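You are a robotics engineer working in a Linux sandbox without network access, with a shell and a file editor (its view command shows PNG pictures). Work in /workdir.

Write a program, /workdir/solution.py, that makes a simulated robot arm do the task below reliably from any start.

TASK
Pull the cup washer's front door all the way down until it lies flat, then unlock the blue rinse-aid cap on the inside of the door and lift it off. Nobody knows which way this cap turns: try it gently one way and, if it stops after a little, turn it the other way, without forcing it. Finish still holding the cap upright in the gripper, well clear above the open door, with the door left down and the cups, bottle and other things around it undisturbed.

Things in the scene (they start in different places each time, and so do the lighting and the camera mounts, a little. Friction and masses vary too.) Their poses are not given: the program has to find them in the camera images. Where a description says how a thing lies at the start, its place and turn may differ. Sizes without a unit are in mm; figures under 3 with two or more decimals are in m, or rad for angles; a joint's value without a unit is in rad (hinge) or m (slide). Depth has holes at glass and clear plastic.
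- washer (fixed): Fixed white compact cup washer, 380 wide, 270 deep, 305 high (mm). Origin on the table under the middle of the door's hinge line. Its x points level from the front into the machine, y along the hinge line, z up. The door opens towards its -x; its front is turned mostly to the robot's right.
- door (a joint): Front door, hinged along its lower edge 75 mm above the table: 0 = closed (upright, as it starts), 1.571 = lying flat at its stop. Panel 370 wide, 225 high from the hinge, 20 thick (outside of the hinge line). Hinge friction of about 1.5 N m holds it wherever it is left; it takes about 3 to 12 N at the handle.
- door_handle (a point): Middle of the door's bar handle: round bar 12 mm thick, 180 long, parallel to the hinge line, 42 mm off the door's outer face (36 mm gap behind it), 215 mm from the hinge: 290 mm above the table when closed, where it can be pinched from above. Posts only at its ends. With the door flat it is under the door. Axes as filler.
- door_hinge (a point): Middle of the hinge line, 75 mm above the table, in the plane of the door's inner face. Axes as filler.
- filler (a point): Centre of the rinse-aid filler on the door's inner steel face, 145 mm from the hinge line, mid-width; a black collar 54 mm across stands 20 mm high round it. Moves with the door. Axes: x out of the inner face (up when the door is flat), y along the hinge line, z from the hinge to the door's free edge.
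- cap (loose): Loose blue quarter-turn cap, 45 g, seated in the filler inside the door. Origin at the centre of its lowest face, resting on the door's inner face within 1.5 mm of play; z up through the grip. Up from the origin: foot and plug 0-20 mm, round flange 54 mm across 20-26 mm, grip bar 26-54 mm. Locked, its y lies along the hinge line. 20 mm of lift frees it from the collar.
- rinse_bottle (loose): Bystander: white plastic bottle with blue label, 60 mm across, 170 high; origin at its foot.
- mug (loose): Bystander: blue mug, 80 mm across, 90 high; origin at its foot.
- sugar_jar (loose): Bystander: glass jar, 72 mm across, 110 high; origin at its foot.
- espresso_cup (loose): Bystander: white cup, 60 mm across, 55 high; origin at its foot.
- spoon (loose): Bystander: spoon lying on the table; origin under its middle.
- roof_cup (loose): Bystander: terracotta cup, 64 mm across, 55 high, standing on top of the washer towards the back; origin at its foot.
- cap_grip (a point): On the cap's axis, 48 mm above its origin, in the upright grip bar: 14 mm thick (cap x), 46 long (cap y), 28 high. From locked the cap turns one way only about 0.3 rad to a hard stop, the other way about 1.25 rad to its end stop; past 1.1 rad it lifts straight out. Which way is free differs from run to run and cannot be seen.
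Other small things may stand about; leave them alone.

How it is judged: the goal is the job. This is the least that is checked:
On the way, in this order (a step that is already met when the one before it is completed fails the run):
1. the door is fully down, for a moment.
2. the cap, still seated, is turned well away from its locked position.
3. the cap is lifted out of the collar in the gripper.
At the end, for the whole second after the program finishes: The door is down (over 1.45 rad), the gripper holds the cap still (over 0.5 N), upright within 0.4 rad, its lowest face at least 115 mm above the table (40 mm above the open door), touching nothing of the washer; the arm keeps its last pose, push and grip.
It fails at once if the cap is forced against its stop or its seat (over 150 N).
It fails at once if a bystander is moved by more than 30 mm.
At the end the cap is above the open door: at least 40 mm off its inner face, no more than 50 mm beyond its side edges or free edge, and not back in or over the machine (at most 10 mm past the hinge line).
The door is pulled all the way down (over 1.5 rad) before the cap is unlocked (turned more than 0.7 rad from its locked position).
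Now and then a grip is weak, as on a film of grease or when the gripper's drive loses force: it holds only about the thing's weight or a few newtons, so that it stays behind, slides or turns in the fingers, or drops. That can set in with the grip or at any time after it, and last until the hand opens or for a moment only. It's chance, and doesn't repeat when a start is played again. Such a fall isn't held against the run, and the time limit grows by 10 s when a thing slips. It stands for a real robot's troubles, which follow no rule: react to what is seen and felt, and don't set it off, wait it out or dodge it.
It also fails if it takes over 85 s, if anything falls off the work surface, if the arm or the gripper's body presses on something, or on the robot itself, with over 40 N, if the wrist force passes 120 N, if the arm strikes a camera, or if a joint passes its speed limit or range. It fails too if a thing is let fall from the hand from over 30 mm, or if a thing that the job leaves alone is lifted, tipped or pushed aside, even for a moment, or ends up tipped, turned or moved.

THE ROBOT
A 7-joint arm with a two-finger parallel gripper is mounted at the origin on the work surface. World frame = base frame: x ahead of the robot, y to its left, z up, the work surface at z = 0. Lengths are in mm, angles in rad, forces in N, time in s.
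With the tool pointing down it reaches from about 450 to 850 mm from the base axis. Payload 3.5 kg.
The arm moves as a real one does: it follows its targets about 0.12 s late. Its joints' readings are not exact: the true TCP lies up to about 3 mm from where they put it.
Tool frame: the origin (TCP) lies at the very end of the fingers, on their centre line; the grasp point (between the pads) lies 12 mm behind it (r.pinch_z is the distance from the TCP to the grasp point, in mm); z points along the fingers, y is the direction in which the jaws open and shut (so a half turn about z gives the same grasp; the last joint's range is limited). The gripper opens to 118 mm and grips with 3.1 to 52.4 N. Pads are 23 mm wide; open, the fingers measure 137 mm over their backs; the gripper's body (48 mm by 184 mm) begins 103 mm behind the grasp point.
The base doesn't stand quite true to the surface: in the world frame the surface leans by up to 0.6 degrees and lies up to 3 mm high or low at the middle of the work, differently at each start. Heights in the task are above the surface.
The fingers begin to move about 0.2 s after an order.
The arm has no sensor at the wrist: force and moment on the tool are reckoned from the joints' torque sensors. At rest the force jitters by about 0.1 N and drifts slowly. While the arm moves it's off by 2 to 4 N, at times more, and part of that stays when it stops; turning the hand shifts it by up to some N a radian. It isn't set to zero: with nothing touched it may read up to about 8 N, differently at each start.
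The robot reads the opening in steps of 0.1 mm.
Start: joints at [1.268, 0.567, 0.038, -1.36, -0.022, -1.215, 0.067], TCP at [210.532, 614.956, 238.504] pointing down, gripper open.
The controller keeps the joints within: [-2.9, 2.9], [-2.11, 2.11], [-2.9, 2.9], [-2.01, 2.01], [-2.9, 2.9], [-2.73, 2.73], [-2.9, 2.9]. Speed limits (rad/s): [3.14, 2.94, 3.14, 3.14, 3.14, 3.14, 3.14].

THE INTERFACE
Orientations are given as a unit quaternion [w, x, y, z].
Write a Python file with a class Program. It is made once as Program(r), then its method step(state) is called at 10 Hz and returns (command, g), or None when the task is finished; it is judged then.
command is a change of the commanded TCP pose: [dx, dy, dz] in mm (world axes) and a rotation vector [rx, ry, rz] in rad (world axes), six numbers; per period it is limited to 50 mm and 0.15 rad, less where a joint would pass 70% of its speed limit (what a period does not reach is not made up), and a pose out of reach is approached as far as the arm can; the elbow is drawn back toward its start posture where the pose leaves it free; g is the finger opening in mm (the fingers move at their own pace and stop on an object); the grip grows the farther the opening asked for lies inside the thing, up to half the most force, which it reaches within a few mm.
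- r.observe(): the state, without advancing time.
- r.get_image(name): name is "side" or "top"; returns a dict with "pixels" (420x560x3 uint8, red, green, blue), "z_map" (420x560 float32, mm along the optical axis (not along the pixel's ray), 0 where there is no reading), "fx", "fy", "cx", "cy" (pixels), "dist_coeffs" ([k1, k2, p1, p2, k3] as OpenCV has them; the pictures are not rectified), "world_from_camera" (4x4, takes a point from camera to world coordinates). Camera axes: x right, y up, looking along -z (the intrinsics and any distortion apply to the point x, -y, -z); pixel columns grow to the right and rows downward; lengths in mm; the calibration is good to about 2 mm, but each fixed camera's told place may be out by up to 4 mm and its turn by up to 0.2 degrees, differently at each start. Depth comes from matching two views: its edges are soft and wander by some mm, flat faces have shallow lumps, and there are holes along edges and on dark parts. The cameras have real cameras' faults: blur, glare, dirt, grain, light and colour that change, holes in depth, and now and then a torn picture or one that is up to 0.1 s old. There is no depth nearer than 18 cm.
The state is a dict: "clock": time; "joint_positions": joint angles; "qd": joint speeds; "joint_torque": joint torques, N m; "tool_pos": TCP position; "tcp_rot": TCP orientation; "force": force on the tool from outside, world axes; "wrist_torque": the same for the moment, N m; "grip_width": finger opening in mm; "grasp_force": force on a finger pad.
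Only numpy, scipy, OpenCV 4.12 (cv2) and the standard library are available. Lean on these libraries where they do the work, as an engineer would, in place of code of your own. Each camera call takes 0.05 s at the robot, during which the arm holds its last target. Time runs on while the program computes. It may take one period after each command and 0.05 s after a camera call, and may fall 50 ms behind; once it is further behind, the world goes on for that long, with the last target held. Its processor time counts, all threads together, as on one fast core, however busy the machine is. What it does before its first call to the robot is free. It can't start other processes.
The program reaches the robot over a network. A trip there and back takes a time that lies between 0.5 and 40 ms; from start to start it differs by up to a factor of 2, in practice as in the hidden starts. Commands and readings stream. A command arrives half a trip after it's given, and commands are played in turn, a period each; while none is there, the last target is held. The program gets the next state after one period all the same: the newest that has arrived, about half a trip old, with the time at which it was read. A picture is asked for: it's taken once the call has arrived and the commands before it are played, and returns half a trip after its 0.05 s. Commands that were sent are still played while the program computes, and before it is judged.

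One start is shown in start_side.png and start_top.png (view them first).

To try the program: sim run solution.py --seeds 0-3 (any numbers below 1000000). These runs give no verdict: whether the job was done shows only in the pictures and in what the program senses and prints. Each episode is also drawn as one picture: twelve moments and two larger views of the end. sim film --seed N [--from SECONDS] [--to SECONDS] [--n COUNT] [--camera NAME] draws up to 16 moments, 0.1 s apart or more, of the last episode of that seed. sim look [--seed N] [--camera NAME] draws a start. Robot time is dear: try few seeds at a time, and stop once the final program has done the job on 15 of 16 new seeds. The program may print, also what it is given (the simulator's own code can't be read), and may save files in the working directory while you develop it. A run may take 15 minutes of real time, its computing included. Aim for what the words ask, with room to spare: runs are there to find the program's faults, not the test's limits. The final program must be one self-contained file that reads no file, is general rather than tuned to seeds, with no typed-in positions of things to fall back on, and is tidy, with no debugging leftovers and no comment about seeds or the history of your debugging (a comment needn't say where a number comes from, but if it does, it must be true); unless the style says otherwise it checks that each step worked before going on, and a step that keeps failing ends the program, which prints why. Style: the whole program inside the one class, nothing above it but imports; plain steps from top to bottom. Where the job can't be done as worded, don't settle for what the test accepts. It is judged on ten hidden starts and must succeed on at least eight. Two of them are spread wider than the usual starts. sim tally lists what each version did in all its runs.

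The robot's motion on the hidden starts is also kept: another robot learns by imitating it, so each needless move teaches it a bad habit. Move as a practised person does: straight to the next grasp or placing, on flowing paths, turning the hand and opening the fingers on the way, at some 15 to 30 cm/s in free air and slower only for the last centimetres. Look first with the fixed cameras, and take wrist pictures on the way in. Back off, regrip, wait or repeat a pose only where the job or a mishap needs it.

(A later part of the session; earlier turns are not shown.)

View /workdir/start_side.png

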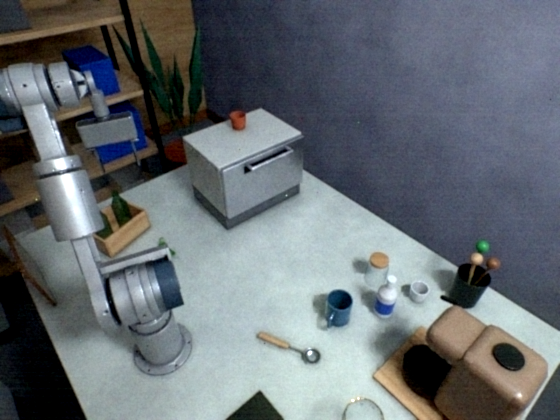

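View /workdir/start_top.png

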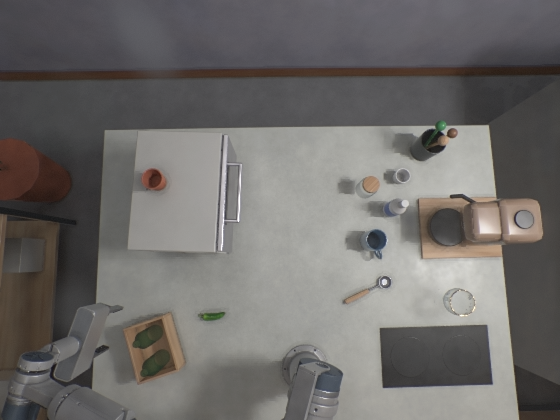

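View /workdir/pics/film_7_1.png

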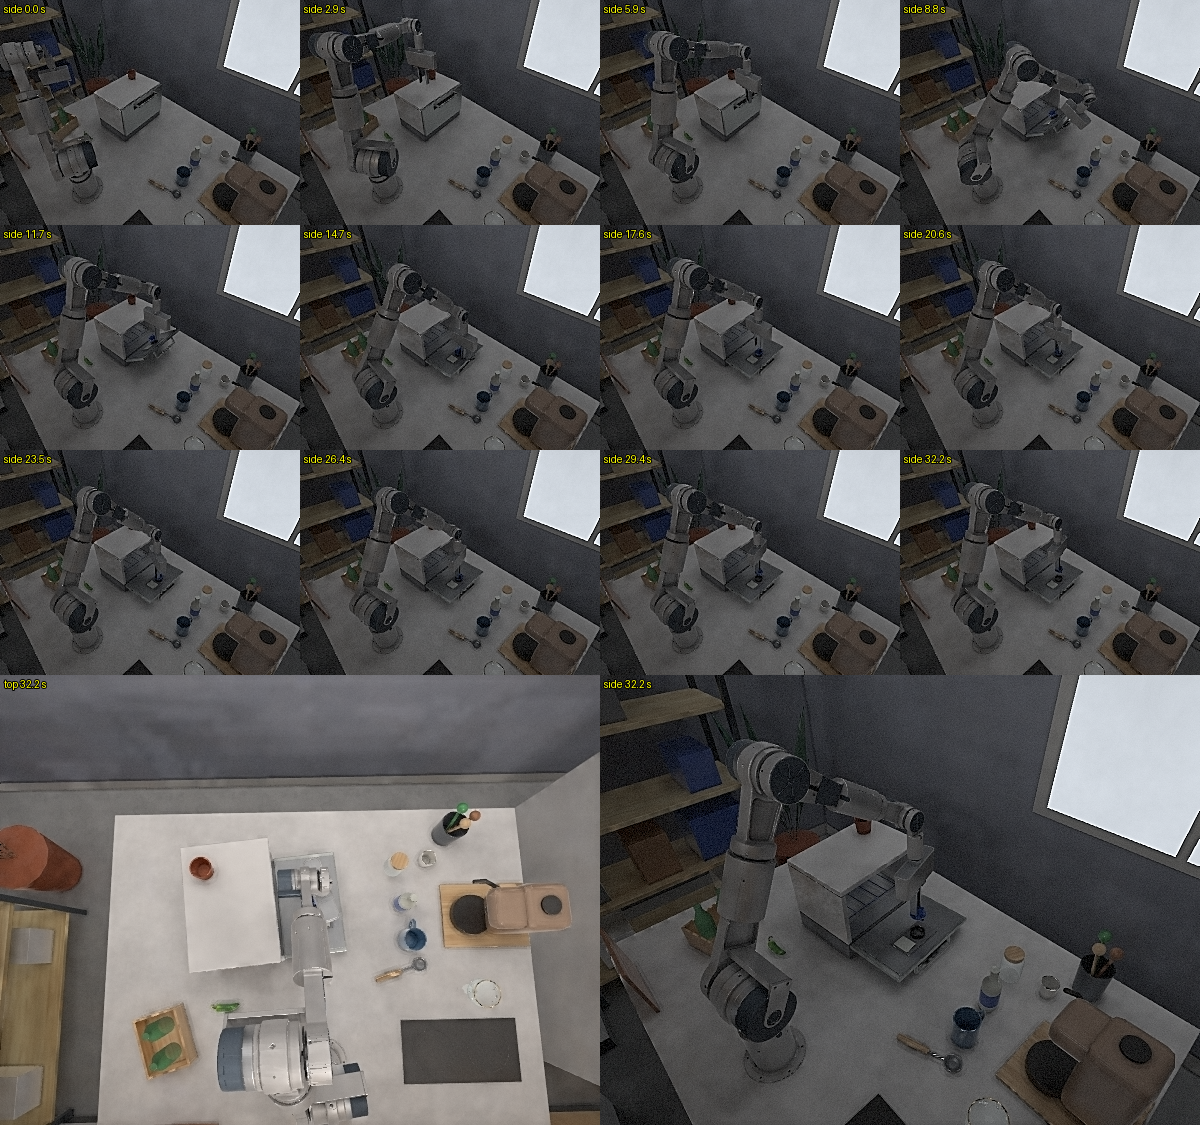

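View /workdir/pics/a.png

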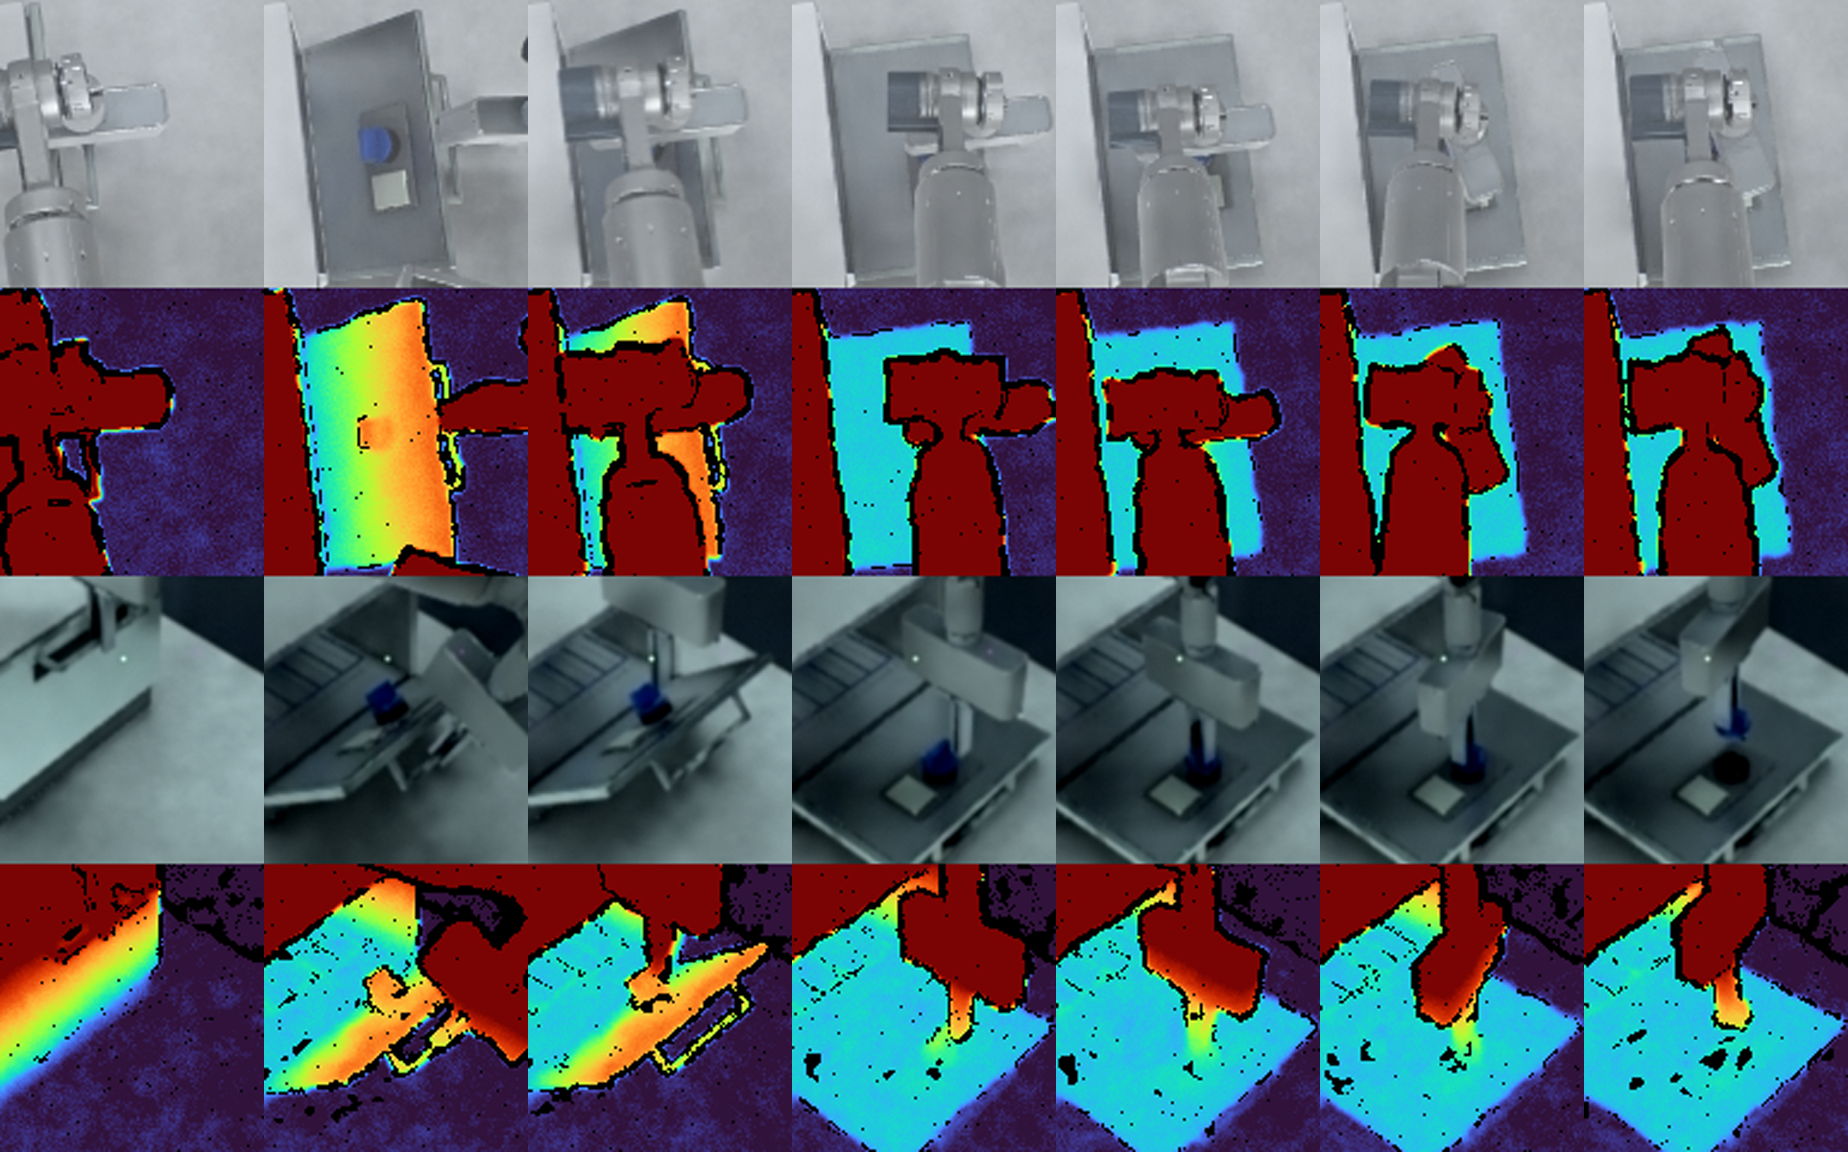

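```bash
cd /workdir; sim film --seed 1 --from 6.8 --to 9.8 --n 6 --camera side; sim film --seed 1 --from 6.8 --to 9.8 --n 6 --camera top; python3 -c "
import pickle,numpy as np
np.set_printoptions(precision=2,suppress=True,linewidth=200)
log=pickle.load(open('data/exp1.pkl','rb'))[0]
for t,st,*_ in log[:125:2]: print(t,round(st['clock'],1),st['joint_positions'],st['joint_torque'],st['wrist_torque'])
print(log[-1][1])
"
```

```text
picture: /workdir/pics/part_0_1.png
picture: /workdir/pics/part_1_1.png
app 0.0 [ 1.27  0.57  0.04 -1.36 -0.02 -1.22  0.07] [  0.69 -55.04  -0.75  13.76  -0.65   0.81  -0.17] [-0.2   0.06 -0.2 ]
app 0.3 [ 1.27  0.57  0.04 -1.36 -0.02 -1.22  0.07] [ -2.2  -65.72   0.99  25.79  -0.89  -1.38  -0.14] [-0.22  0.1  -0.13]
app 0.5 [ 1.27  0.55  0.04 -1.32 -0.02 -1.28  0.07] [ -8.93 -60.55   6.85  24.86  -2.08  -1.71   0.25] [-0.15  0.02 -0.2 ]
app 0.7 [ 1.26  0.52  0.05 -1.23 -0.02 -1.39  0.07] [ -7.85 -54.38   7.17  25.11  -2.5   -1.76   0.16] [-0.22  0.06 -0.24]
app 0.9 [ 1.26  0.51  0.07 -1.13 -0.03 -1.5   0.07] [ -8.75 -49.99   6.13  22.9   -2.71  -1.4    0.27] [-0.2   0.08 -0.12]
app 1.1 [ 1.25  0.5   0.08 -1.05 -0.04 -1.59  0.08] [ -7.6  -51.     6.54  19.66  -2.47  -0.8    0.2 ] [-0.22  0.06 -0.25]
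app 1.3 [ 1.24  0.5   0.09 -1.03 -0.04 -1.61  0.08] [ -9.87 -63.06   2.72  12.16  -2.09  -0.95   0.25] [-0.12  0.02 -0.21]
app 1.5 [ 1.23  0.48  0.08 -1.06 -0.04 -1.6   0.08] [-12.13 -61.95 -10.63   3.69   1.59   2.39   0.24] [-0.14  0.09 -0.18]
app 1.7 [ 1.2   0.44  0.04 -1.12 -0.02 -1.58  0.09] [-11.89 -58.24  -9.2    4.22   1.47   2.54   0.17] [-0.22  0.15 -0.21]
app 1.9 [ 1.16  0.39 -0.   -1.2  -0.   -1.55  0.1 ] [-13.02 -51.95  -9.51   4.2    1.46   2.46   0.22] [-0.15  0.11 -0.19]
app 2.1 [ 1.09  0.34 -0.05 -1.28  0.02 -1.52  0.11] [-13.37 -45.96  -8.86   6.35   1.31   2.86   0.1 ] [-0.29  0.26 -0.31]
app 2.3 [ 1.01  0.3  -0.11 -1.34  0.03 -1.5   0.11] [-14.53 -39.47  -8.95   6.28   1.33   2.41  -0.69] [-0.16  0.19 -0.2 ]
app 2.5 [ 0.92  0.28 -0.17 -1.38  0.04 -1.48  0.1 ] [-14.14 -34.84  -7.93   7.68   1.4    2.85  -0.72] [-0.19  0.25 -0.29]
app 2.7 [ 0.8   0.28 -0.22 -1.39  0.06 -1.48  0.08] [-13.    -3.25  -7.23  12.09   1.63   2.66  -0.73] [-0.15  0.23 -0.32]
app 2.9 [ 0.69  0.3  -0.26 -1.38  0.07 -1.48  0.06] [-11.22  -2.59  -6.21  23.58   1.82   1.22  -0.79] [-0.13  0.14 -0.34]
app 3.1 [ 0.58  0.33 -0.28 -1.34  0.09 -1.48  0.05] [-9.83 -7.91 -6.69 22.96  1.67 -0.82 -0.69] [-0.09  0.14 -0.25]
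app 3.3 [ 0.48  0.36 -0.28 -1.3   0.1  -1.49  0.04] [ -6.86 -12.9   -4.85  23.05   1.76  -0.6   -0.78] [-0.1   0.21 -0.38]
app 3.5 [ 0.42  0.38 -0.28 -1.27  0.1  -1.5   0.04] [ -4.11 -12.92   9.82  22.32   1.9   -0.73   0.09] [-0.15  0.16 -0.34]
app 3.7 [ 0.38  0.39 -0.26 -1.25  0.1  -1.5   0.05] [ -4.98 -19.57   6.03  20.85  -0.54  -0.59   0.17] [-0.04  0.24 -0.28]
app 3.9 [ 0.37  0.39 -0.24 -1.27  0.1  -1.49  0.05] [ -7.79 -12.5    5.65   2.64  -2.49   3.04   0.12] [-0.02  0.28 -0.29]
app 4.1 [ 0.37  0.4  -0.23 -1.33  0.09 -1.42  0.06] [ -8.18 -10.69   5.65   4.56  -2.62   3.14   0.09] [-0.02  0.32 -0.25]
app 4.3 [ 0.36  0.41 -0.22 -1.41  0.09 -1.33  0.06] [ -7.64 -12.2    6.46   5.64  -2.37   3.05  -0.28] [-0.06  0.22 -0.36]
app 4.5 [ 0.36  0.43 -0.21 -1.47  0.09 -1.26  0.06] [ -6.57 -18.03   7.18   7.61  -2.3    3.    -0.68] [-0.09  0.29 -0.5 ]
pinch 4.7 [ 0.35  0.44 -0.19 -1.5   0.09 -1.22  0.06] [ -7.27 -20.09   6.47   7.62  -2.53   2.68  -0.24] [-0.08  0.22 -0.39]
pinch 4.9 [ 0.34  0.44 -0.18 -1.5   0.08 -1.21  0.06] [ -7.19 -35.04   6.6    5.8   -2.42   2.54   0.05] [-0.09  0.12 -0.38]
pinch 5.1 [ 0.33  0.43 -0.17 -1.51  0.08 -1.21  0.07] [ -6.91 -51.86   6.79   6.    -2.38   2.47   0.06] [-0.09  0.12 -0.41]
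pinch 5.3 [ 0.33  0.43 -0.16 -1.51  0.07 -1.21  0.07] [ -7.8  -46.77   6.32   5.53  -2.47   2.42   0.08] [-0.07  0.09 -0.31]
pinch 5.5 [ 0.32  0.43 -0.15 -1.51  0.06 -1.21  0.07] [  1.38 -51.18  14.93   7.96   2.67   2.05   0.14] [-3.15 -0.7  -0.28]
pinch 5.7 [ 0.31  0.43 -0.14 -1.51  0.05 -1.21  0.08] [  1.26 -51.4   14.79   7.77   1.99   2.21   0.16] [-3.3  -0.87 -0.24]
pinch 5.9 [ 0.3   0.42 -0.14 -1.51  0.05 -1.21  0.08] [  1.43 -51.4   14.99   7.77   2.08   2.27   0.13] [-3.31 -0.87 -0.26]
pull 6.2 [ 0.3   0.42 -0.13 -1.52  0.04 -1.21  0.08] [ -1.06 -51.85  15.23   7.4    2.15   2.32   0.08] [-3.08 -0.79 -0.25]
pull 6.4 [ 0.28  0.42 -0.12 -1.52  0.05 -1.21  0.07] [-12.26 -42.8    7.99   3.76   2.7    3.59  -0.77] [-0.41  0.65 -0.35]
pull 6.6 [ 0.24  0.42 -0.1  -1.52  0.08 -1.2   0.03] [-15.33 -36.64   6.89   1.87   1.85   3.69  -0.87] [ 0.29  1.01 -0.33]
pull 6.8 [ 0.17  0.42 -0.09 -1.54  0.14 -1.19 -0.05] [-17.82  -6.36   3.99   4.65  -0.07   2.78  -0.83] [ 1.56  0.52 -0.29]
pull 7.0 [ 0.07  0.43 -0.07 -1.55  0.2  -1.18 -0.16] [-13.25  -4.81   7.55   2.63   1.44   2.56  -1.05] [ 1.06  0.44 -0.49]
pull 7.2 [-0.04  0.46 -0.04 -1.55  0.27 -1.17 -0.27] [-10.03  -5.74   8.95   2.56   1.91   2.35  -1.06] [ 0.62  0.25 -0.51]
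pull 7.4 [-0.14  0.5  -0.01 -1.55  0.33 -1.17 -0.38] [-6.63 -9.54 10.13  2.76  2.56  1.88 -1.15] [ 0.22  0.24 -0.51]
pull 7.6 [-0.22  0.54  0.02 -1.56  0.38 -1.17 -0.46] [ -4.3  -15.9   10.33   4.16   3.01   0.36  -0.99] [-0.15  0.07 -0.53]
pull 7.8 [-0.29  0.58  0.05 -1.56  0.42 -1.17 -0.53] [ -0.76 -18.7   11.28   7.03   2.86  -1.71  -0.95] [-0.74 -1.71 -1.3 ]
pull 8.0 [-0.34  0.62  0.07 -1.55  0.43 -1.17 -0.57] [  1.27 -23.17  11.34   8.18   2.71  -3.42  -0.92] [-1.04 -2.34 -1.7 ]
pull 8.2 [-0.36  0.63  0.09 -1.55  0.44 -1.17 -0.58] [  0.03 -23.69  10.6    7.6    2.46  -2.82  -0.83] [-1.07 -2.15 -1.52]
pull 8.4 [-0.36  0.63  0.1  -1.55  0.44 -1.17 -0.58] [ -0.34 -25.9   13.81   4.75   0.8   -2.01  -0.22] [-1.62  0.24 -0.29]
rel 8.8 [-0.37  0.63  0.11 -1.55  0.43 -1.17 -0.58] [ -1.36 -30.89  14.12   2.68   0.83  -0.99  -0.02] [-1.23  0.77 -0.04]
rel 9.0 [-0.37  0.63  0.11 -1.56  0.43 -1.17 -0.57] [ -5.   -33.03   9.19   5.24   0.24  -0.69  -0.1 ] [-0.48  0.43 -0.36]
rel 9.2 [-0.37  0.63  0.12 -1.56  0.43 -1.17 -0.57] [ -4.82 -22.42   9.89   4.21  -0.73  -1.74  -0.21] [-0.55  0.37 -0.46]
rel 9.4 [-0.38  0.63  0.13 -1.56  0.43 -1.17 -0.57] [ -5.86 -27.83   9.26   5.22  -0.87  -2.27  -0.09] [-0.5   0.37 -0.38]
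rel 9.6 [-0.39  0.63  0.13 -1.56  0.42 -1.19 -0.56] [ -7.47 -71.03   8.92  24.    -0.98  -2.18  -0.05] [-0.53  0.38 -0.35]
rel 9.8 [-0.41  0.61  0.14 -1.52  0.41 -1.24 -0.55] [ -5.66 -58.2   10.01  21.64  -0.74  -1.91  -0.11] [-0.51  0.39 -0.39]
rel 10.0 [-0.43  0.59  0.14 -1.48  0.4  -1.29 -0.54] [ -3.33 -56.31  10.54  21.26  -0.37  -1.93  -0.31] [-0.54  0.62 -0.48]
rel 10.2 [-0.44  0.59  0.15 -1.47  0.39 -1.32 -0.53] [  1.45 -61.27   9.6   18.19  -0.72  -1.94  -0.15] [-0.55  0.33 -0.45]
rel 10.4 [-0.41  0.57  0.15 -1.48  0.37 -1.3  -0.5 ] [ 30.03 -75.56  -5.89   2.04  -1.1    1.54  -0.14] [-0.57  0.3  -0.48]
rel 10.6 [-0.3   0.51  0.12 -1.53  0.3  -1.22 -0.4 ] [ 26.43 -58.78  -5.12   4.63  -1.76   2.29  -0.02] [-0.42  0.41 -0.4 ]
rel 10.8 [-0.14  0.46  0.08 -1.58  0.18 -1.15 -0.24] [ 17.48 -43.15  -5.33   5.81  -2.23   2.45   0.06] [-0.25  0.31 -0.47]
rel 11.0 [ 0.01  0.43  0.04 -1.6   0.06 -1.11 -0.07] [  4.55 -42.2   -6.46   6.3   -2.42   2.5    0.17] [-0.07  0.26 -0.34]
push 11.3 [ 0.1   0.43  0.01 -1.61 -0.   -1.1   0.02] [  9.42 -37.5   -5.31   5.79  -2.26   2.63  -0.06] [-0.1   0.27 -0.46]
push 11.5 [ 0.1   0.43  0.01 -1.62 -0.   -1.08  0.02] [-10.49  -4.98  -6.13   4.24  -1.28   2.57  -0.85] [-0.06  0.19 -0.42]
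push 11.7 [ 0.08  0.45  0.   -1.64 -0.   -1.05 -0.01] [ -6.16 -19.34  -5.64   6.23   1.42   2.79  -0.78] [-0.08  0.29 -0.41]
push 11.9 [ 0.07  0.46 -0.   -1.65 -0.   -1.03 -0.02] [ -4.12 -21.71  -5.1    6.26   1.68   2.53  -0.81] [-0.1   0.27 -0.47]
push 12.1 [ 0.07  0.46 -0.01 -1.65  0.   -1.03 -0.03] [ -6.7  -13.78  -5.51   4.99   1.73   2.59  -0.89] [-0.1   0.19 -0.49]
push 12.3 [ 0.06  0.47 -0.01 -1.66  0.   -1.01 -0.04] [ -7.54 -11.59  -5.81   3.84   1.69   2.92  -0.81] [ 0.02  0.3  -0.46]
push 12.5 [ 0.05  0.48 -0.01 -1.67  0.01 -0.99 -0.05] [ -7.87 -11.35  -6.18   3.05   1.67   2.67  -0.75] [-0.02  0.08 -0.35]
push 12.7 [ 0.04  0.5  -0.02 -1.68  0.01 -0.96 -0.07] [ -7.28 -13.2   -6.11   3.63   1.67   2.68  -0.82] [-0.06  0.13 -0.36]
push 12.9 [ 0.02  0.52 -0.02 -1.7   0.01 -0.92 -0.09] [ -6.41 -15.69  -6.1    3.23   1.75   2.47  -0.8 ] [-0.1   0.14 -0.37]
{'clock': 30.7667, 'joint_positions': array([ 0.13,  0.5 , -0.08, -1.66,  0.05, -0.98,  1.29]), 'qd': array([-0.01, -0.  ,  0.02, -0.  , -0.01,  0.  ,  0.01]), 'joint_torque': array([-11.09, -52.74,   2.96,  19.12,  -3.81,  -0.59,  -0.09]), 'tool_pos': array([568.33,   8.53, 177.13]), 'tcp_rot': array([ 0.  ,  0.81, -0.59,  0.  ]), 'force': array([-6.2 ,  4.5 , -2.87]), 'wrist_torque': array([ 0.31,  0.16, -0.51]), 'grasp_force': 26.084034740924835, 'grip_width': 13.899}
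```

View /workdir/pics/part_0_1.png

View /workdir/pics/part_1_1.png

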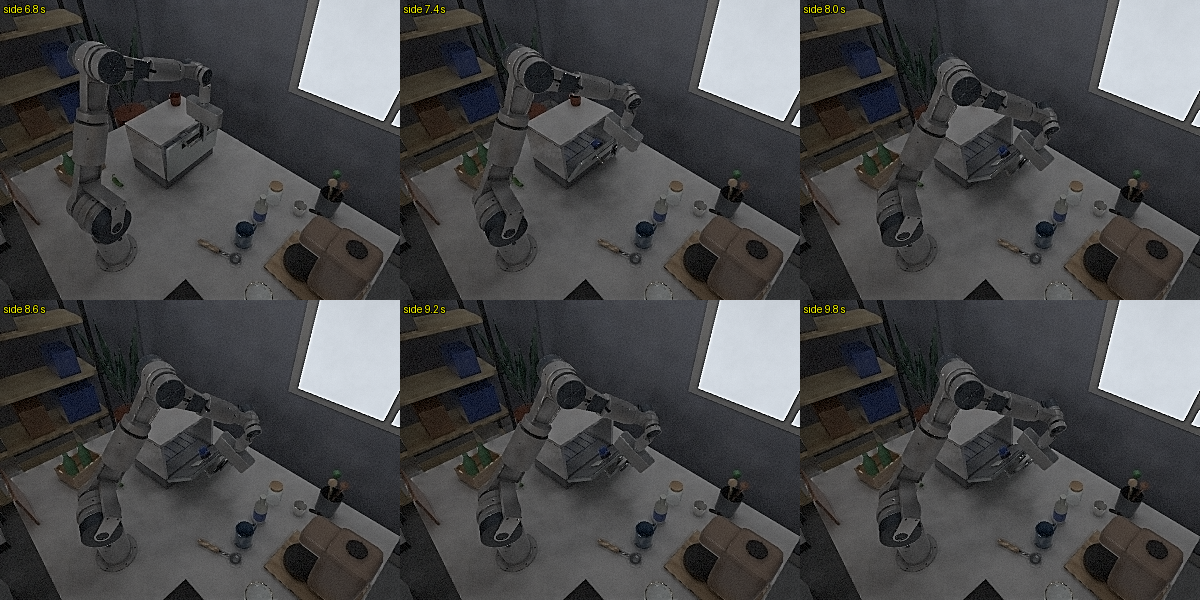

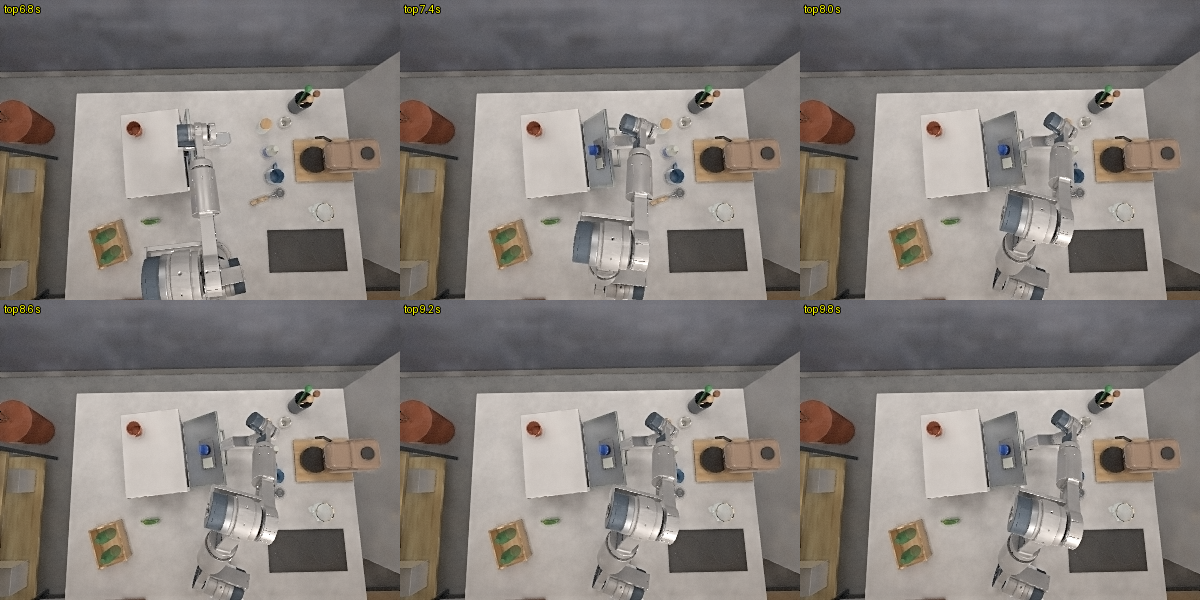

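```bash
cd /workdir; cat > solution.py <<'E'
import cv2
import numpy as np
from scipy.spatial.transform import Rotation


class Program:
    """Open the cup washer's door, unlock the rinse-aid cap and lift it off.

    Everything is planned in the hinge frame: origin in the middle of the hinge line, x into
    the machine, y along the hinge, z up. A hand pose is [x, y, z, tilt, yaw]: tilt leans the
    hand about the hinge line as the door does, and at yaw 0 the jaws close along x.
    The steps are generators that yield one command per period.
    """

    DT = 0.1
    TRIES = 4

    # Washer and door (mm). On the door, "along" runs from the hinge, "off" out of the inner face.
    ROOF_Z, HALF_WIDTH, DEPTH, DOOR_THICKNESS = 230.0, 190.0, 270.0, 20.0
    HINGE_HEIGHT, DOOR_LENGTH, FLAT = 75.0, 225.0, np.pi / 2
    HANDLE_ALONG, HANDLE_OFF, HANDLE_THICKNESS = 215.0, -62.0, 12.0
    FILLER_ALONG, CAP_BAR = 145.0, 14.0

    # The handle ends up under the door, so it is pulled part of the way and the door is then
    # pressed flat with the fingertips, between the cap and the free edge.
    PULL_TO, PRESS_FROM, PRESS_ALONG = 0.75, 0.55, 200.0
    FINGER_THICKNESS, HANDLE_BITE = 9.5, 14.0

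    # Cap: fingertip height over its foot, turn that proves a way free, turn that unlocks it.
    CAP_TIP_Z, PROBE_TURN, UNLOCK_TURN, LIFT = 33.0, 0.48, 1.24, 70.0
    FIRM_GRIP = 18.0

    class Failed(Exception):
        """A step kept failing."""

    def __init__(self, r):
        self.r = r
        self.rays = {}
        self.steps = self.job()

    def step(self, state):
        self.state = state
        try:
            return next(self.steps, None)
        except self.Failed as why:
            print("Stopped:", why)
            return None

    # ------------------------------------------------------------------ the job

    def job(self):
        self.find_washer()
        angle = yield from self.pull_door()
        yield from self.press_door_flat(angle)
        yield from self.grip_seated_cap()
        yield from self.unlock_cap()
        yield from self.lift_cap()
        print("Done: the door is down and the cap is held above it.")

    def pull_door(self):
        """Pull the door well open by its handle, let go, and return the door's angle."""
        angle = 0.0
        way_in = self.way_over_washer(self.handle_pose(angle, back=62))
        for _ in range(self.TRIES):
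            self.opening = self.handle_opening(angle)
            yield from self.glide(way_in + [(self.handle_pose(angle, back=20), 130),
                                            (self.handle_pose(angle), 70)])
            if (yield from self.pinch(self.HANDLE_THICKNESS)):
                if angle == 0:
                    self.trust_touch(0, self.pose[0])
                arc = [(self.handle_pose(a), 150) for a in np.linspace(angle, self.PULL_TO, 12)]
                yield from self.glide(arc, until=lambda: not self.holds(self.HANDLE_THICKNESS, 8))
            self.opening = self.handle_opening(self.PULL_TO)
            yield from self.hold(2)
            angle = self.door_angle()
            if angle > self.PRESS_FROM:
                return angle
            print(f"The handle got away with the door at {angle:.2f} rad; taking it again.")
            way_in = [(self.backed_off(45), 120), (self.handle_pose(angle, back=45), 150)]
        raise self.Failed("the door could not be pulled open by its handle")

    def press_door_flat(self, angle):
        """Go over the door's free edge and press its inner face down until the stop is felt."""
        yield from self.glide([(self.backed_off(62), 170),
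                               (self.door_pose(angle, 255, -5), 170),
                               (self.door_pose(angle, 215, 24), 170)]
                              + self.pressing_arc(angle),
                              until=self.door_stop_feeler(), close_after=0.5)
        if abs(self.tcp()[2]) > 12:
            raise self.Failed("the door did not come to a stop lying flat")
        self.trust_touch(2, 0.0)

    def pressing_arc(self, angle):
        arc = [(self.door_pose(a, self.PRESS_ALONG, self.FINGER_THICKNESS * np.cos(a)), 150)
               for a in np.linspace(angle, self.FLAT - 0.12, 10)]
        return arc + [(self.door_pose(self.FLAT, self.PRESS_ALONG, 6), 80),
                      (self.door_pose(self.FLAT, self.PRESS_ALONG, -15), 11)]

    def door_stop_feeler(self):
        """A test that comes true when the push on the nearly flat door rises sharply."""
        pushes = []

        def felt():
            if self.tcp()[2] < 20:
                pushes.append(self.force()[2])
            return bool(pushes) and pushes[-1] - min(pushes) > 9
        return felt

    def grip_seated_cap(self):
        here = self.pose
        grip = self.door_pose(self.FLAT, self.FILLER_ALONG, self.CAP_TIP_Z)
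        yield from self.glide([(self.raised(here, 72), 170), (self.raised(grip, 45), 170),
                               (grip, 80)], open_after=(0.4, 36))
        if not (yield from self.pinch(self.CAP_BAR)):
            raise self.Failed("the cap's grip bar was not found")
        angle = self.door_angle()
        if angle < 1.5:
            raise self.Failed(f"the door is not flat ({angle:.2f} rad)")

    def unlock_cap(self):
        """Try one way gently; if the cap stops early, turn it the other way."""
        way = 1
        for _ in range(2 * self.TRIES):
            yield from self.turn(way)
            if way * self.yaw() > 1.15:
                return
            print(f"The cap stopped at {self.yaw():+.2f} rad; turning it the other way.")
            way = -way
        raise self.Failed("the cap would not turn either way")

    def turn(self, way):
        """Turn towards the unlocked position, slowly where a stop may be, until resisted."""
        twists = []
        while way * self.yaw() < self.UNLOCK_TURN - 0.03:
            turned = way * self.pose[4]
            rate = 0.3 if 0.2 < turned < self.PROBE_TURN or turned > 1.15 else 0.7
            pose = self.eased()
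            pose[4] = way * min(turned + rate * self.DT, self.UNLOCK_TURN)
            yield self.command(pose)
            twists.append(-way * self.state["wrist_torque"][2])
            if len(twists) > 5 and (twists[-1] - np.median(twists[3:]) > 0.3
                                    or not self.holds(self.CAP_BAR, 2.5)):
                self.pose[4] = self.yaw()
                return

    def lift_cap(self):
        seat = self.eased()
        yield from self.glide([(self.raised(seat, 20), 50), (self.raised(seat, self.LIFT), 130)],
                              until=lambda: not self.holds(self.CAP_BAR, 2))
        yield from self.hold(4)
        if not self.holds(self.CAP_BAR, 2):
            raise self.Failed("the cap was lost")

    # ------------------------------------------------------------------ poses

    @staticmethod
    def door_pose(angle, along, off):
        c, s = np.cos(angle), np.sin(angle)
        return np.array([off * c - along * s, 0, along * c + off * s, 0, 0])

    def handle_pose(self, angle, back=0.0):
        """Pinch pose on the handle; the hand leans by a third of the door's angle."""
        tilt, reach = angle / 3, self.HANDLE_BITE - back
        return (self.door_pose(angle, self.HANDLE_ALONG, self.HANDLE_OFF)
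                + [reach * np.sin(tilt), 0, -reach * np.cos(tilt), tilt, 0])

    def handle_opening(self, angle):
        """Opening that puts the inner finger midway between the handle and the door's edge."""
        lean = angle * 2 / 3
        to_edge = ((-self.HANDLE_OFF - self.DOOR_THICKNESS) * np.cos(lean)
                   - (self.DOOR_LENGTH - self.HANDLE_ALONG) * np.sin(lean))
        return to_edge - self.FINGER_THICKNESS + self.HANDLE_THICKNESS / 2

    def backed_off(self, distance):
        tilt = self.pose[3]
        return self.pose + [-distance * np.sin(tilt), 0, distance * np.cos(tilt), 0, 0]

    @staticmethod
    def raised(pose, height):
        return pose + [0, 0, height, 0, 0]

    def way_over_washer(self, goal):
        """The lowest arch from here to the goal that clears the roof and what stands on it."""
        t = np.linspace(0, 1, 40)[1:, None]
        across = self.pose + (goal - self.pose) * (3 * t ** 2 - 2 * t ** 3)
        gap = np.linalg.norm(across[:, None, :2] - self.roof[None, :, :2], axis=2)
        under_fingers = np.where(gap < 70, self.roof[:, 2] + 30, -np.inf)
        under_body = np.where(gap < 130, self.roof[:, 2] + 30 - 115, -np.inf)
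        floor = np.maximum(under_fingers, under_body).max(axis=1)[:-5]
        for rise in range(120, 700, 20):
            arch = across.copy()
            arch[:, 2:3] += 3 * t * (1 - t) * (rise * (1 - t) + 110 * t)
            if np.all(arch[:-5, 2] > floor):
                return [(pose, 290) for pose in arch]
        raise self.Failed("there is no clear way over the washer")

    # ------------------------------------------------------------------ moving

    def command(self, pose):
        """The command that takes the target to a hand pose."""
        self.pose = np.array(pose, float)
        position = self.origin + self.axes.apply(self.pose[:3] + self.offset)
        rotation = (self.axes * Rotation.from_euler("zy", [pose[4], -pose[3]])
                    * Rotation.from_matrix([[0, -1, 0], [-1, 0, 0], [0, 0, -1]]))
        change = np.r_[position - self.sent_position,
                       (rotation * self.sent_rotation.inv()).as_rotvec()]
        self.sent_position, self.sent_rotation = position, rotation
        return change, self.opening

    def glide(self, legs, until=None, close_after=None, open_after=None):
        """Follow (pose, speed) legs with rounded corners; True if `until` cut the move short."""
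        poses = np.array([self.pose] + [pose for pose, _ in legs])
        lengths = np.linalg.norm(np.diff(poses, axis=0) * [1, 1, 1, 200, 150], axis=1)
        times = np.r_[0, np.cumsum(lengths / [speed for _, speed in legs] + 1e-6)]
        ticks = np.arange(-2, np.ceil(times[-1] / self.DT) + 4) * self.DT
        path = np.array([np.convolve(np.interp(ticks, times, axis), [0.2, 0.3, 0.3, 0.2], "valid")
                         for axis in poses.T]).T
        for tick, pose in enumerate(path):
            if close_after is not None and tick * self.DT >= close_after:
                self.opening = 0.0
            if open_after is not None and tick * self.DT >= open_after[0]:
                self.opening = open_after[1]
            yield self.command(pose)
            if until is not None and until():
                return True
        return False

    def hold(self, periods):
        for _ in range(periods):
            yield self.command(self.pose)

    def pinch(self, thickness):
        """Close the fingers; True if they come to rest on something that thick."""
        self.opening = 0.0
        yield from self.hold(3)
        for _ in range(8):
            before = self.state["grip_width"]
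            yield from self.hold(1)
            if self.holds(thickness, 1.0) or abs(self.state["grip_width"] - before) < 0.2 < 25 - before:
                break
        return self.holds(thickness, 5)

    def eased(self):
        """The target, let give towards where the held cap has pushed the hand."""
        pose = self.pose.copy()
        pose[:2] += 0.3 * (self.tcp()[:2] - pose[:2])
        return pose

    # ------------------------------------------------------------------ feeling

    def tcp(self):
        return self.axes.inv().apply(self.state["tool_pos"] - self.origin) - self.offset

    def yaw(self):
        hand = self.axes.inv() * Rotation.from_quat(np.roll(self.state["tcp_rot"], -1))
        jaws = hand.apply([0, -1, 0])
        return np.arctan2(jaws[1], jaws[0])

    def force(self):
        return self.axes.inv().apply(self.state["force"])

    def holds(self, thickness, tolerance):
        return abs(self.state["grip_width"] - thickness) < tolerance

    def trust_touch(self, axis, known):
        """The hand touches something whose coordinate is known: shift the frame to agree."""
        self.offset[axis] += self.tcp()[axis] - known
        self.pose[axis] = known

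    # ------------------------------------------------------------------ seeing

    def world_points(self, name):
        """A picture, and the world point of each of its pixels (NaN without depth)."""
        image = self.r.get_image(name)
        depth = np.where(image["z_map"] > 0, image["z_map"], np.nan).astype(np.float32)
        if name not in self.rays:
            matrix = np.array([[image["fx"], 0, image["cx"]], [0, image["fy"], image["cy"]], [0, 0, 1]])
            pixels = np.indices(depth.shape, np.float32)[::-1].reshape(2, -1).T
            xy = cv2.undistortPoints(pixels[:, None].copy(), matrix, np.asarray(image["dist_coeffs"]))
            rays = np.c_[xy[:, 0, 0], -xy[:, 0, 1], -np.ones(depth.size)]
            self.rays[name] = rays.reshape(*depth.shape, 3).astype(np.float32)
        camera = np.asarray(image["world_from_camera"])
        return image, cv2.transform(self.rays[name] * depth[..., None], camera[:3])

    def in_hinge_frame(self, points, name):
        """World points seen by a camera, freed of that camera's own calibration error."""
        return (points - self.origin) @ self.axes.as_matrix() - self.camera_error[name]

    def find_washer(self):
        """Fit the hinge frame to the roof from above, then to the walls from the side."""
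        for _ in range(self.TRIES):
            if self.fit_roof(self.world_points("top")[1]) and self.fit_walls(self.world_points("side")[1]):
                break
        else:
            raise self.Failed("the washer was not found")
        self.offset = self.camera_error["side"] / 2
        self.sent_position = np.array(self.state["tool_pos"], float)
        self.sent_rotation = Rotation.from_quat(np.roll(self.state["tcp_rot"], -1))
        self.pose = np.r_[self.tcp(), 0, self.yaw()]

    def fit_roof(self, points):
        height = points[..., 2] - (self.HINGE_HEIGHT + self.ROOF_Z)
        mask = ((height > -25) & (height < 100)).astype(np.uint8)
        mask = cv2.morphologyEx(mask, cv2.MORPH_CLOSE, np.ones((3, 3)))
        mask = cv2.morphologyEx(mask, cv2.MORPH_OPEN, np.ones((7, 7)))
        count, labels, stats, _ = cv2.connectedComponentsWithStats(mask)
        if count < 2:
            return False
        blob = (labels == 1 + np.argmax(stats[1:, cv2.CC_STAT_AREA])) & np.isfinite(height)
        roof_height = np.median(height[blob])
        flat = points[blob & (abs(height - roof_height) < 15)]
        centre, size, degrees = cv2.minAreaRect(flat[:, :2].copy())
        heading = np.radians((degrees + 90 * (size[0] > size[1])) % 180)

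        # The washer leans with the table around it.
        table = points[::3, ::3].reshape(-1, 3).astype(float) - [*centre, 0]
        table = table[(abs(table[:, 2] - roof_height) < 15) & (np.hypot(*table[:, :2].T) < 600)]
        if len(table) < 200:
            return False
        normal = cv2.PCACompute(table, None)[1][2]
        self.axes = (Rotation.align_vectors([normal * np.sign(normal[2])], [[0, 0, 1]])[0]
                     * Rotation.from_euler("z", heading))
        self.origin = np.array([*centre, np.median(flat[:, 2])])

        # Strip by strip, the outermost points give the four edges of roof and door top.
        local = (flat - self.origin) @ self.axes.as_matrix()
        middle, spans, turns = [], [], []
        for axis, reach in ((0, 160), (1, 120)):
            stations = np.arange(-reach, reach + 1, 10)
            strips = [local[abs(local[:, 1 - axis] - s) < 5, axis] for s in stations]
            if min(map(len, strips)) == 0:
                return False
            edges = np.array([[strip.min(), strip.max()] for strip in strips])
            low, high = np.median(edges, axis=0)
            middle.append((low + high) / 2)
            spans.append(high - low)
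            turns.append(np.polyfit(stations, edges.mean(axis=1), 1)[0] * (2 * axis - 1))
        self.origin += self.axes.apply([*middle, 0])
        self.axes = self.axes * Rotation.from_euler("z", np.average(turns, weights=[2, 1]))
        self.origin -= self.axes.apply([(self.DEPTH - self.DOOR_THICKNESS) / 2, 0, self.ROOF_Z])
        self.camera_error = {"top": np.zeros(3), "side": np.zeros(3)}
        self.roof = self.in_hinge_frame(points[blob][::7], "top")
        return np.allclose(spans, [self.DEPTH + self.DOOR_THICKNESS, 2 * self.HALF_WIDTH], atol=18)

    def fit_walls(self, points):
        x, y, z = self.in_hinge_frame(points[::2, ::2].reshape(-1, 3), "side").T
        front = x[(abs(x + self.DOOR_THICKNESS) < 20) & (abs(y) < 160) & (z > 20) & (z < 150)]
        wall = y[(abs(y - self.HALF_WIDTH) < 20) & (x > 30) & (x < 240) & (z > 20) & (z < 200)]
        roof = z[(abs(z - self.ROOF_Z) < 20) & (x > 20) & (x < 150) & (abs(y) < 160)]
        faces = ((front, -self.DOOR_THICKNESS), (wall, self.HALF_WIDTH), (roof, self.ROOF_Z))
        self.camera_error["side"] = np.array([np.median(face) - known if len(face) > 25 else 0.0
                                              for face, known in faces])
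        return len(front) > 25

    def door_angle(self):
        """The angle at which the door's visible face explains most depth points."""
        angles = np.arange(0, 1.65, 0.01)
        normals = np.array([np.cos(angles), np.sin(angles)])
        votes = np.zeros(len(angles))
        for name in ("top", "side"):
            image, points = self.world_points(name)
            x, y, z = self.in_hinge_frame(points[::3, ::3].reshape(-1, 3), name).T
            radius = np.hypot(x, z)
            swept = (abs(y) < 175) & (x < -10) & (z > -35) & (radius > 70) & (radius < 215)
            eye = self.in_hinge_frame(np.asarray(image["world_from_camera"])[:3, 3], name)
            face = np.where(eye[[0, 2]] @ normals > 0, 0, -self.DOOR_THICKNESS)
            votes += np.exp(-((np.c_[x, z][swept] @ normals - face) / 4) ** 2).sum(axis=0)
        if votes.max() < 20:
            raise self.Failed("the door cannot be seen")
        return angles[np.argmax(votes)]
E
cat > dev/wrap.py <<'E'
import sys, pickle, time, numpy as np
from scipy.spatial.transform import Rotation as Rot
ns={}; exec(open('/workdir/solution.py').read(),ns); Base=ns['Program']
class R:
    def __init__(s,r): s.r=r; s.ims=[]; s.pinch_z=r.pinch_z
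    def get_image(s,n):
        im=s.r.get_image(n); s.ims.append((n,im)); return im
    def observe(s): return s.r.observe()
class Program(Base):
    def __init__(s,r): super().__init__(R(r)); s.log=[]
    def door_angle(s):
        a=super().door_angle(); print('door',a); return a
    def step(s,st):
        c=super().step(st)
        g=s.steps; names=[]
        while g is not None and g.gi_frame is not None: names.append(g.gi_code.co_name); g=g.gi_yieldfrom
        tag=(names[1][:5]+'.'+names[-1][:2]) if len(names)>1 else 'end'
        s.log.append((tag,st,s.sent_position.copy(),s.sent_rotation.as_quat(),s.opening))
        if c is None:
            fn='/workdir/data/l_%d.pkl'%(abs(s.log[0][1]['force'][0])*1e5)
            print(fn,'origin',s.origin.round(),s.axes.as_euler('xyz').round(3),'side err',s.camera_error['side'].round(1),'offset',s.offset.round(1))
            s.r.get_image('side')
            pickle.dump((s.log,s.origin,s.axes.as_matrix(),s.r.ims),open(fn,'wb'))
        return c
E
sed -i 's/tag\[:7\]:7s/tag[:8]:8s/' dev/show.py
cat > dev/t1.py <<'E'
import sys,glob,pickle,time,numpy as np
sys.path.insert(0,'/workdir'); from solution import Program
for f in sorted(glob.glob('/workdir/data/s_*')):
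    d=pickle.load(open(f,'rb'))
    for i in range(3):
        class R:
            def get_image(s,n): return d[n][i]
        p=Program(R()); p.state=d['st']; t=time.process_time(); p.find_washer(); t=time.process_time()-t
        w=p.way_over_washer(p.handle_pose(0,62))
        print(p.origin.round(1),p.axes.as_euler('xyz').round(3),p.camera_error['side'].round(1),p.door_angle(),round(t,2),round(max(a[2] for a,_ in w)))
E
python3 dev/t1.py
```

```text
[597.8  85.6  75.3] [ 0.004 -0.005  1.109] [-3.2  3.3 -0.2] 0.0 0.2 312
[597.4  86.3  75.2] [ 0.004 -0.005  1.106] [-2.4  3.5 -0.1] 0.0 0.25 312
[597.4  86.   75. ] [ 0.004 -0.005  1.106] [-2.5  3.   0.4] 0.0 0.25 312
[582.   52.5  69.6] [-9.000e-03 -1.000e-03  1.446e+00] [ 1.6  1.2 -0.4] 0.0 0.25 315
[582.5  53.3  69.7] [-9.000e-03 -1.000e-03  1.448e+00] [ 1.9  0.4 -1. ] 0.0 0.25 315
[582.4  52.6  69.5] [-0.009 -0.002  1.444] [ 2.1  1.8 -0.2] 0.0 0.24 315
[553.  153.1  73.7] [ 0.01  -0.004  1.662] [-9.1 -2.5 -2.6] 0.0 0.26 312
[552.8 152.1  73.9] [ 0.009 -0.004  1.662] [-8.4 -2.6 -3.1] 0.0 0.25 312
[553.4 152.1  73.8] [ 0.01  -0.004  1.661] [-7.7 -1.8 -2.7] 0.0 0.25 312
[640.7 169.9  78.6] [-0.003 -0.007  1.455] [0.1 3.6 2.7] 0.0 0.26 311
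[640.4 170.5  78.8] [-0.003 -0.007  1.453] [0.4 3.3 2.7] 0.0 0.25 311
[640.2 171.   78.7] [-0.003 -0.008  1.45 ] [-1.   2.9  2.7] 0.0 0.25 311
[548.2 140.4  72.5] [ 0.004 -0.008  1.271] [ 3.6 -0.1  0.9] 0.0 0.25 312
[548.9 140.6  72.4] [ 0.005 -0.008  1.274] [3.8 1.1 1.8] 0.0 0.24 312
[547.8 140.7  72.5] [ 0.004 -0.008  1.27 ] [4.1 0.1 1.7] 0.0 0.25 312
[595.  101.8  76.4] [0.006 0.005 1.141] [ 6.2 -0.7 -1.2] 0.0 0.25 312
[594.4 102.   76.4] [0.006 0.006 1.138] [ 6.3 -1.5 -1.3] 0.0 0.26 312
[595.8 101.9  76.3] [0.006 0.005 1.141] [ 6.   0.4 -1.7] 0.0 0.25 312
```

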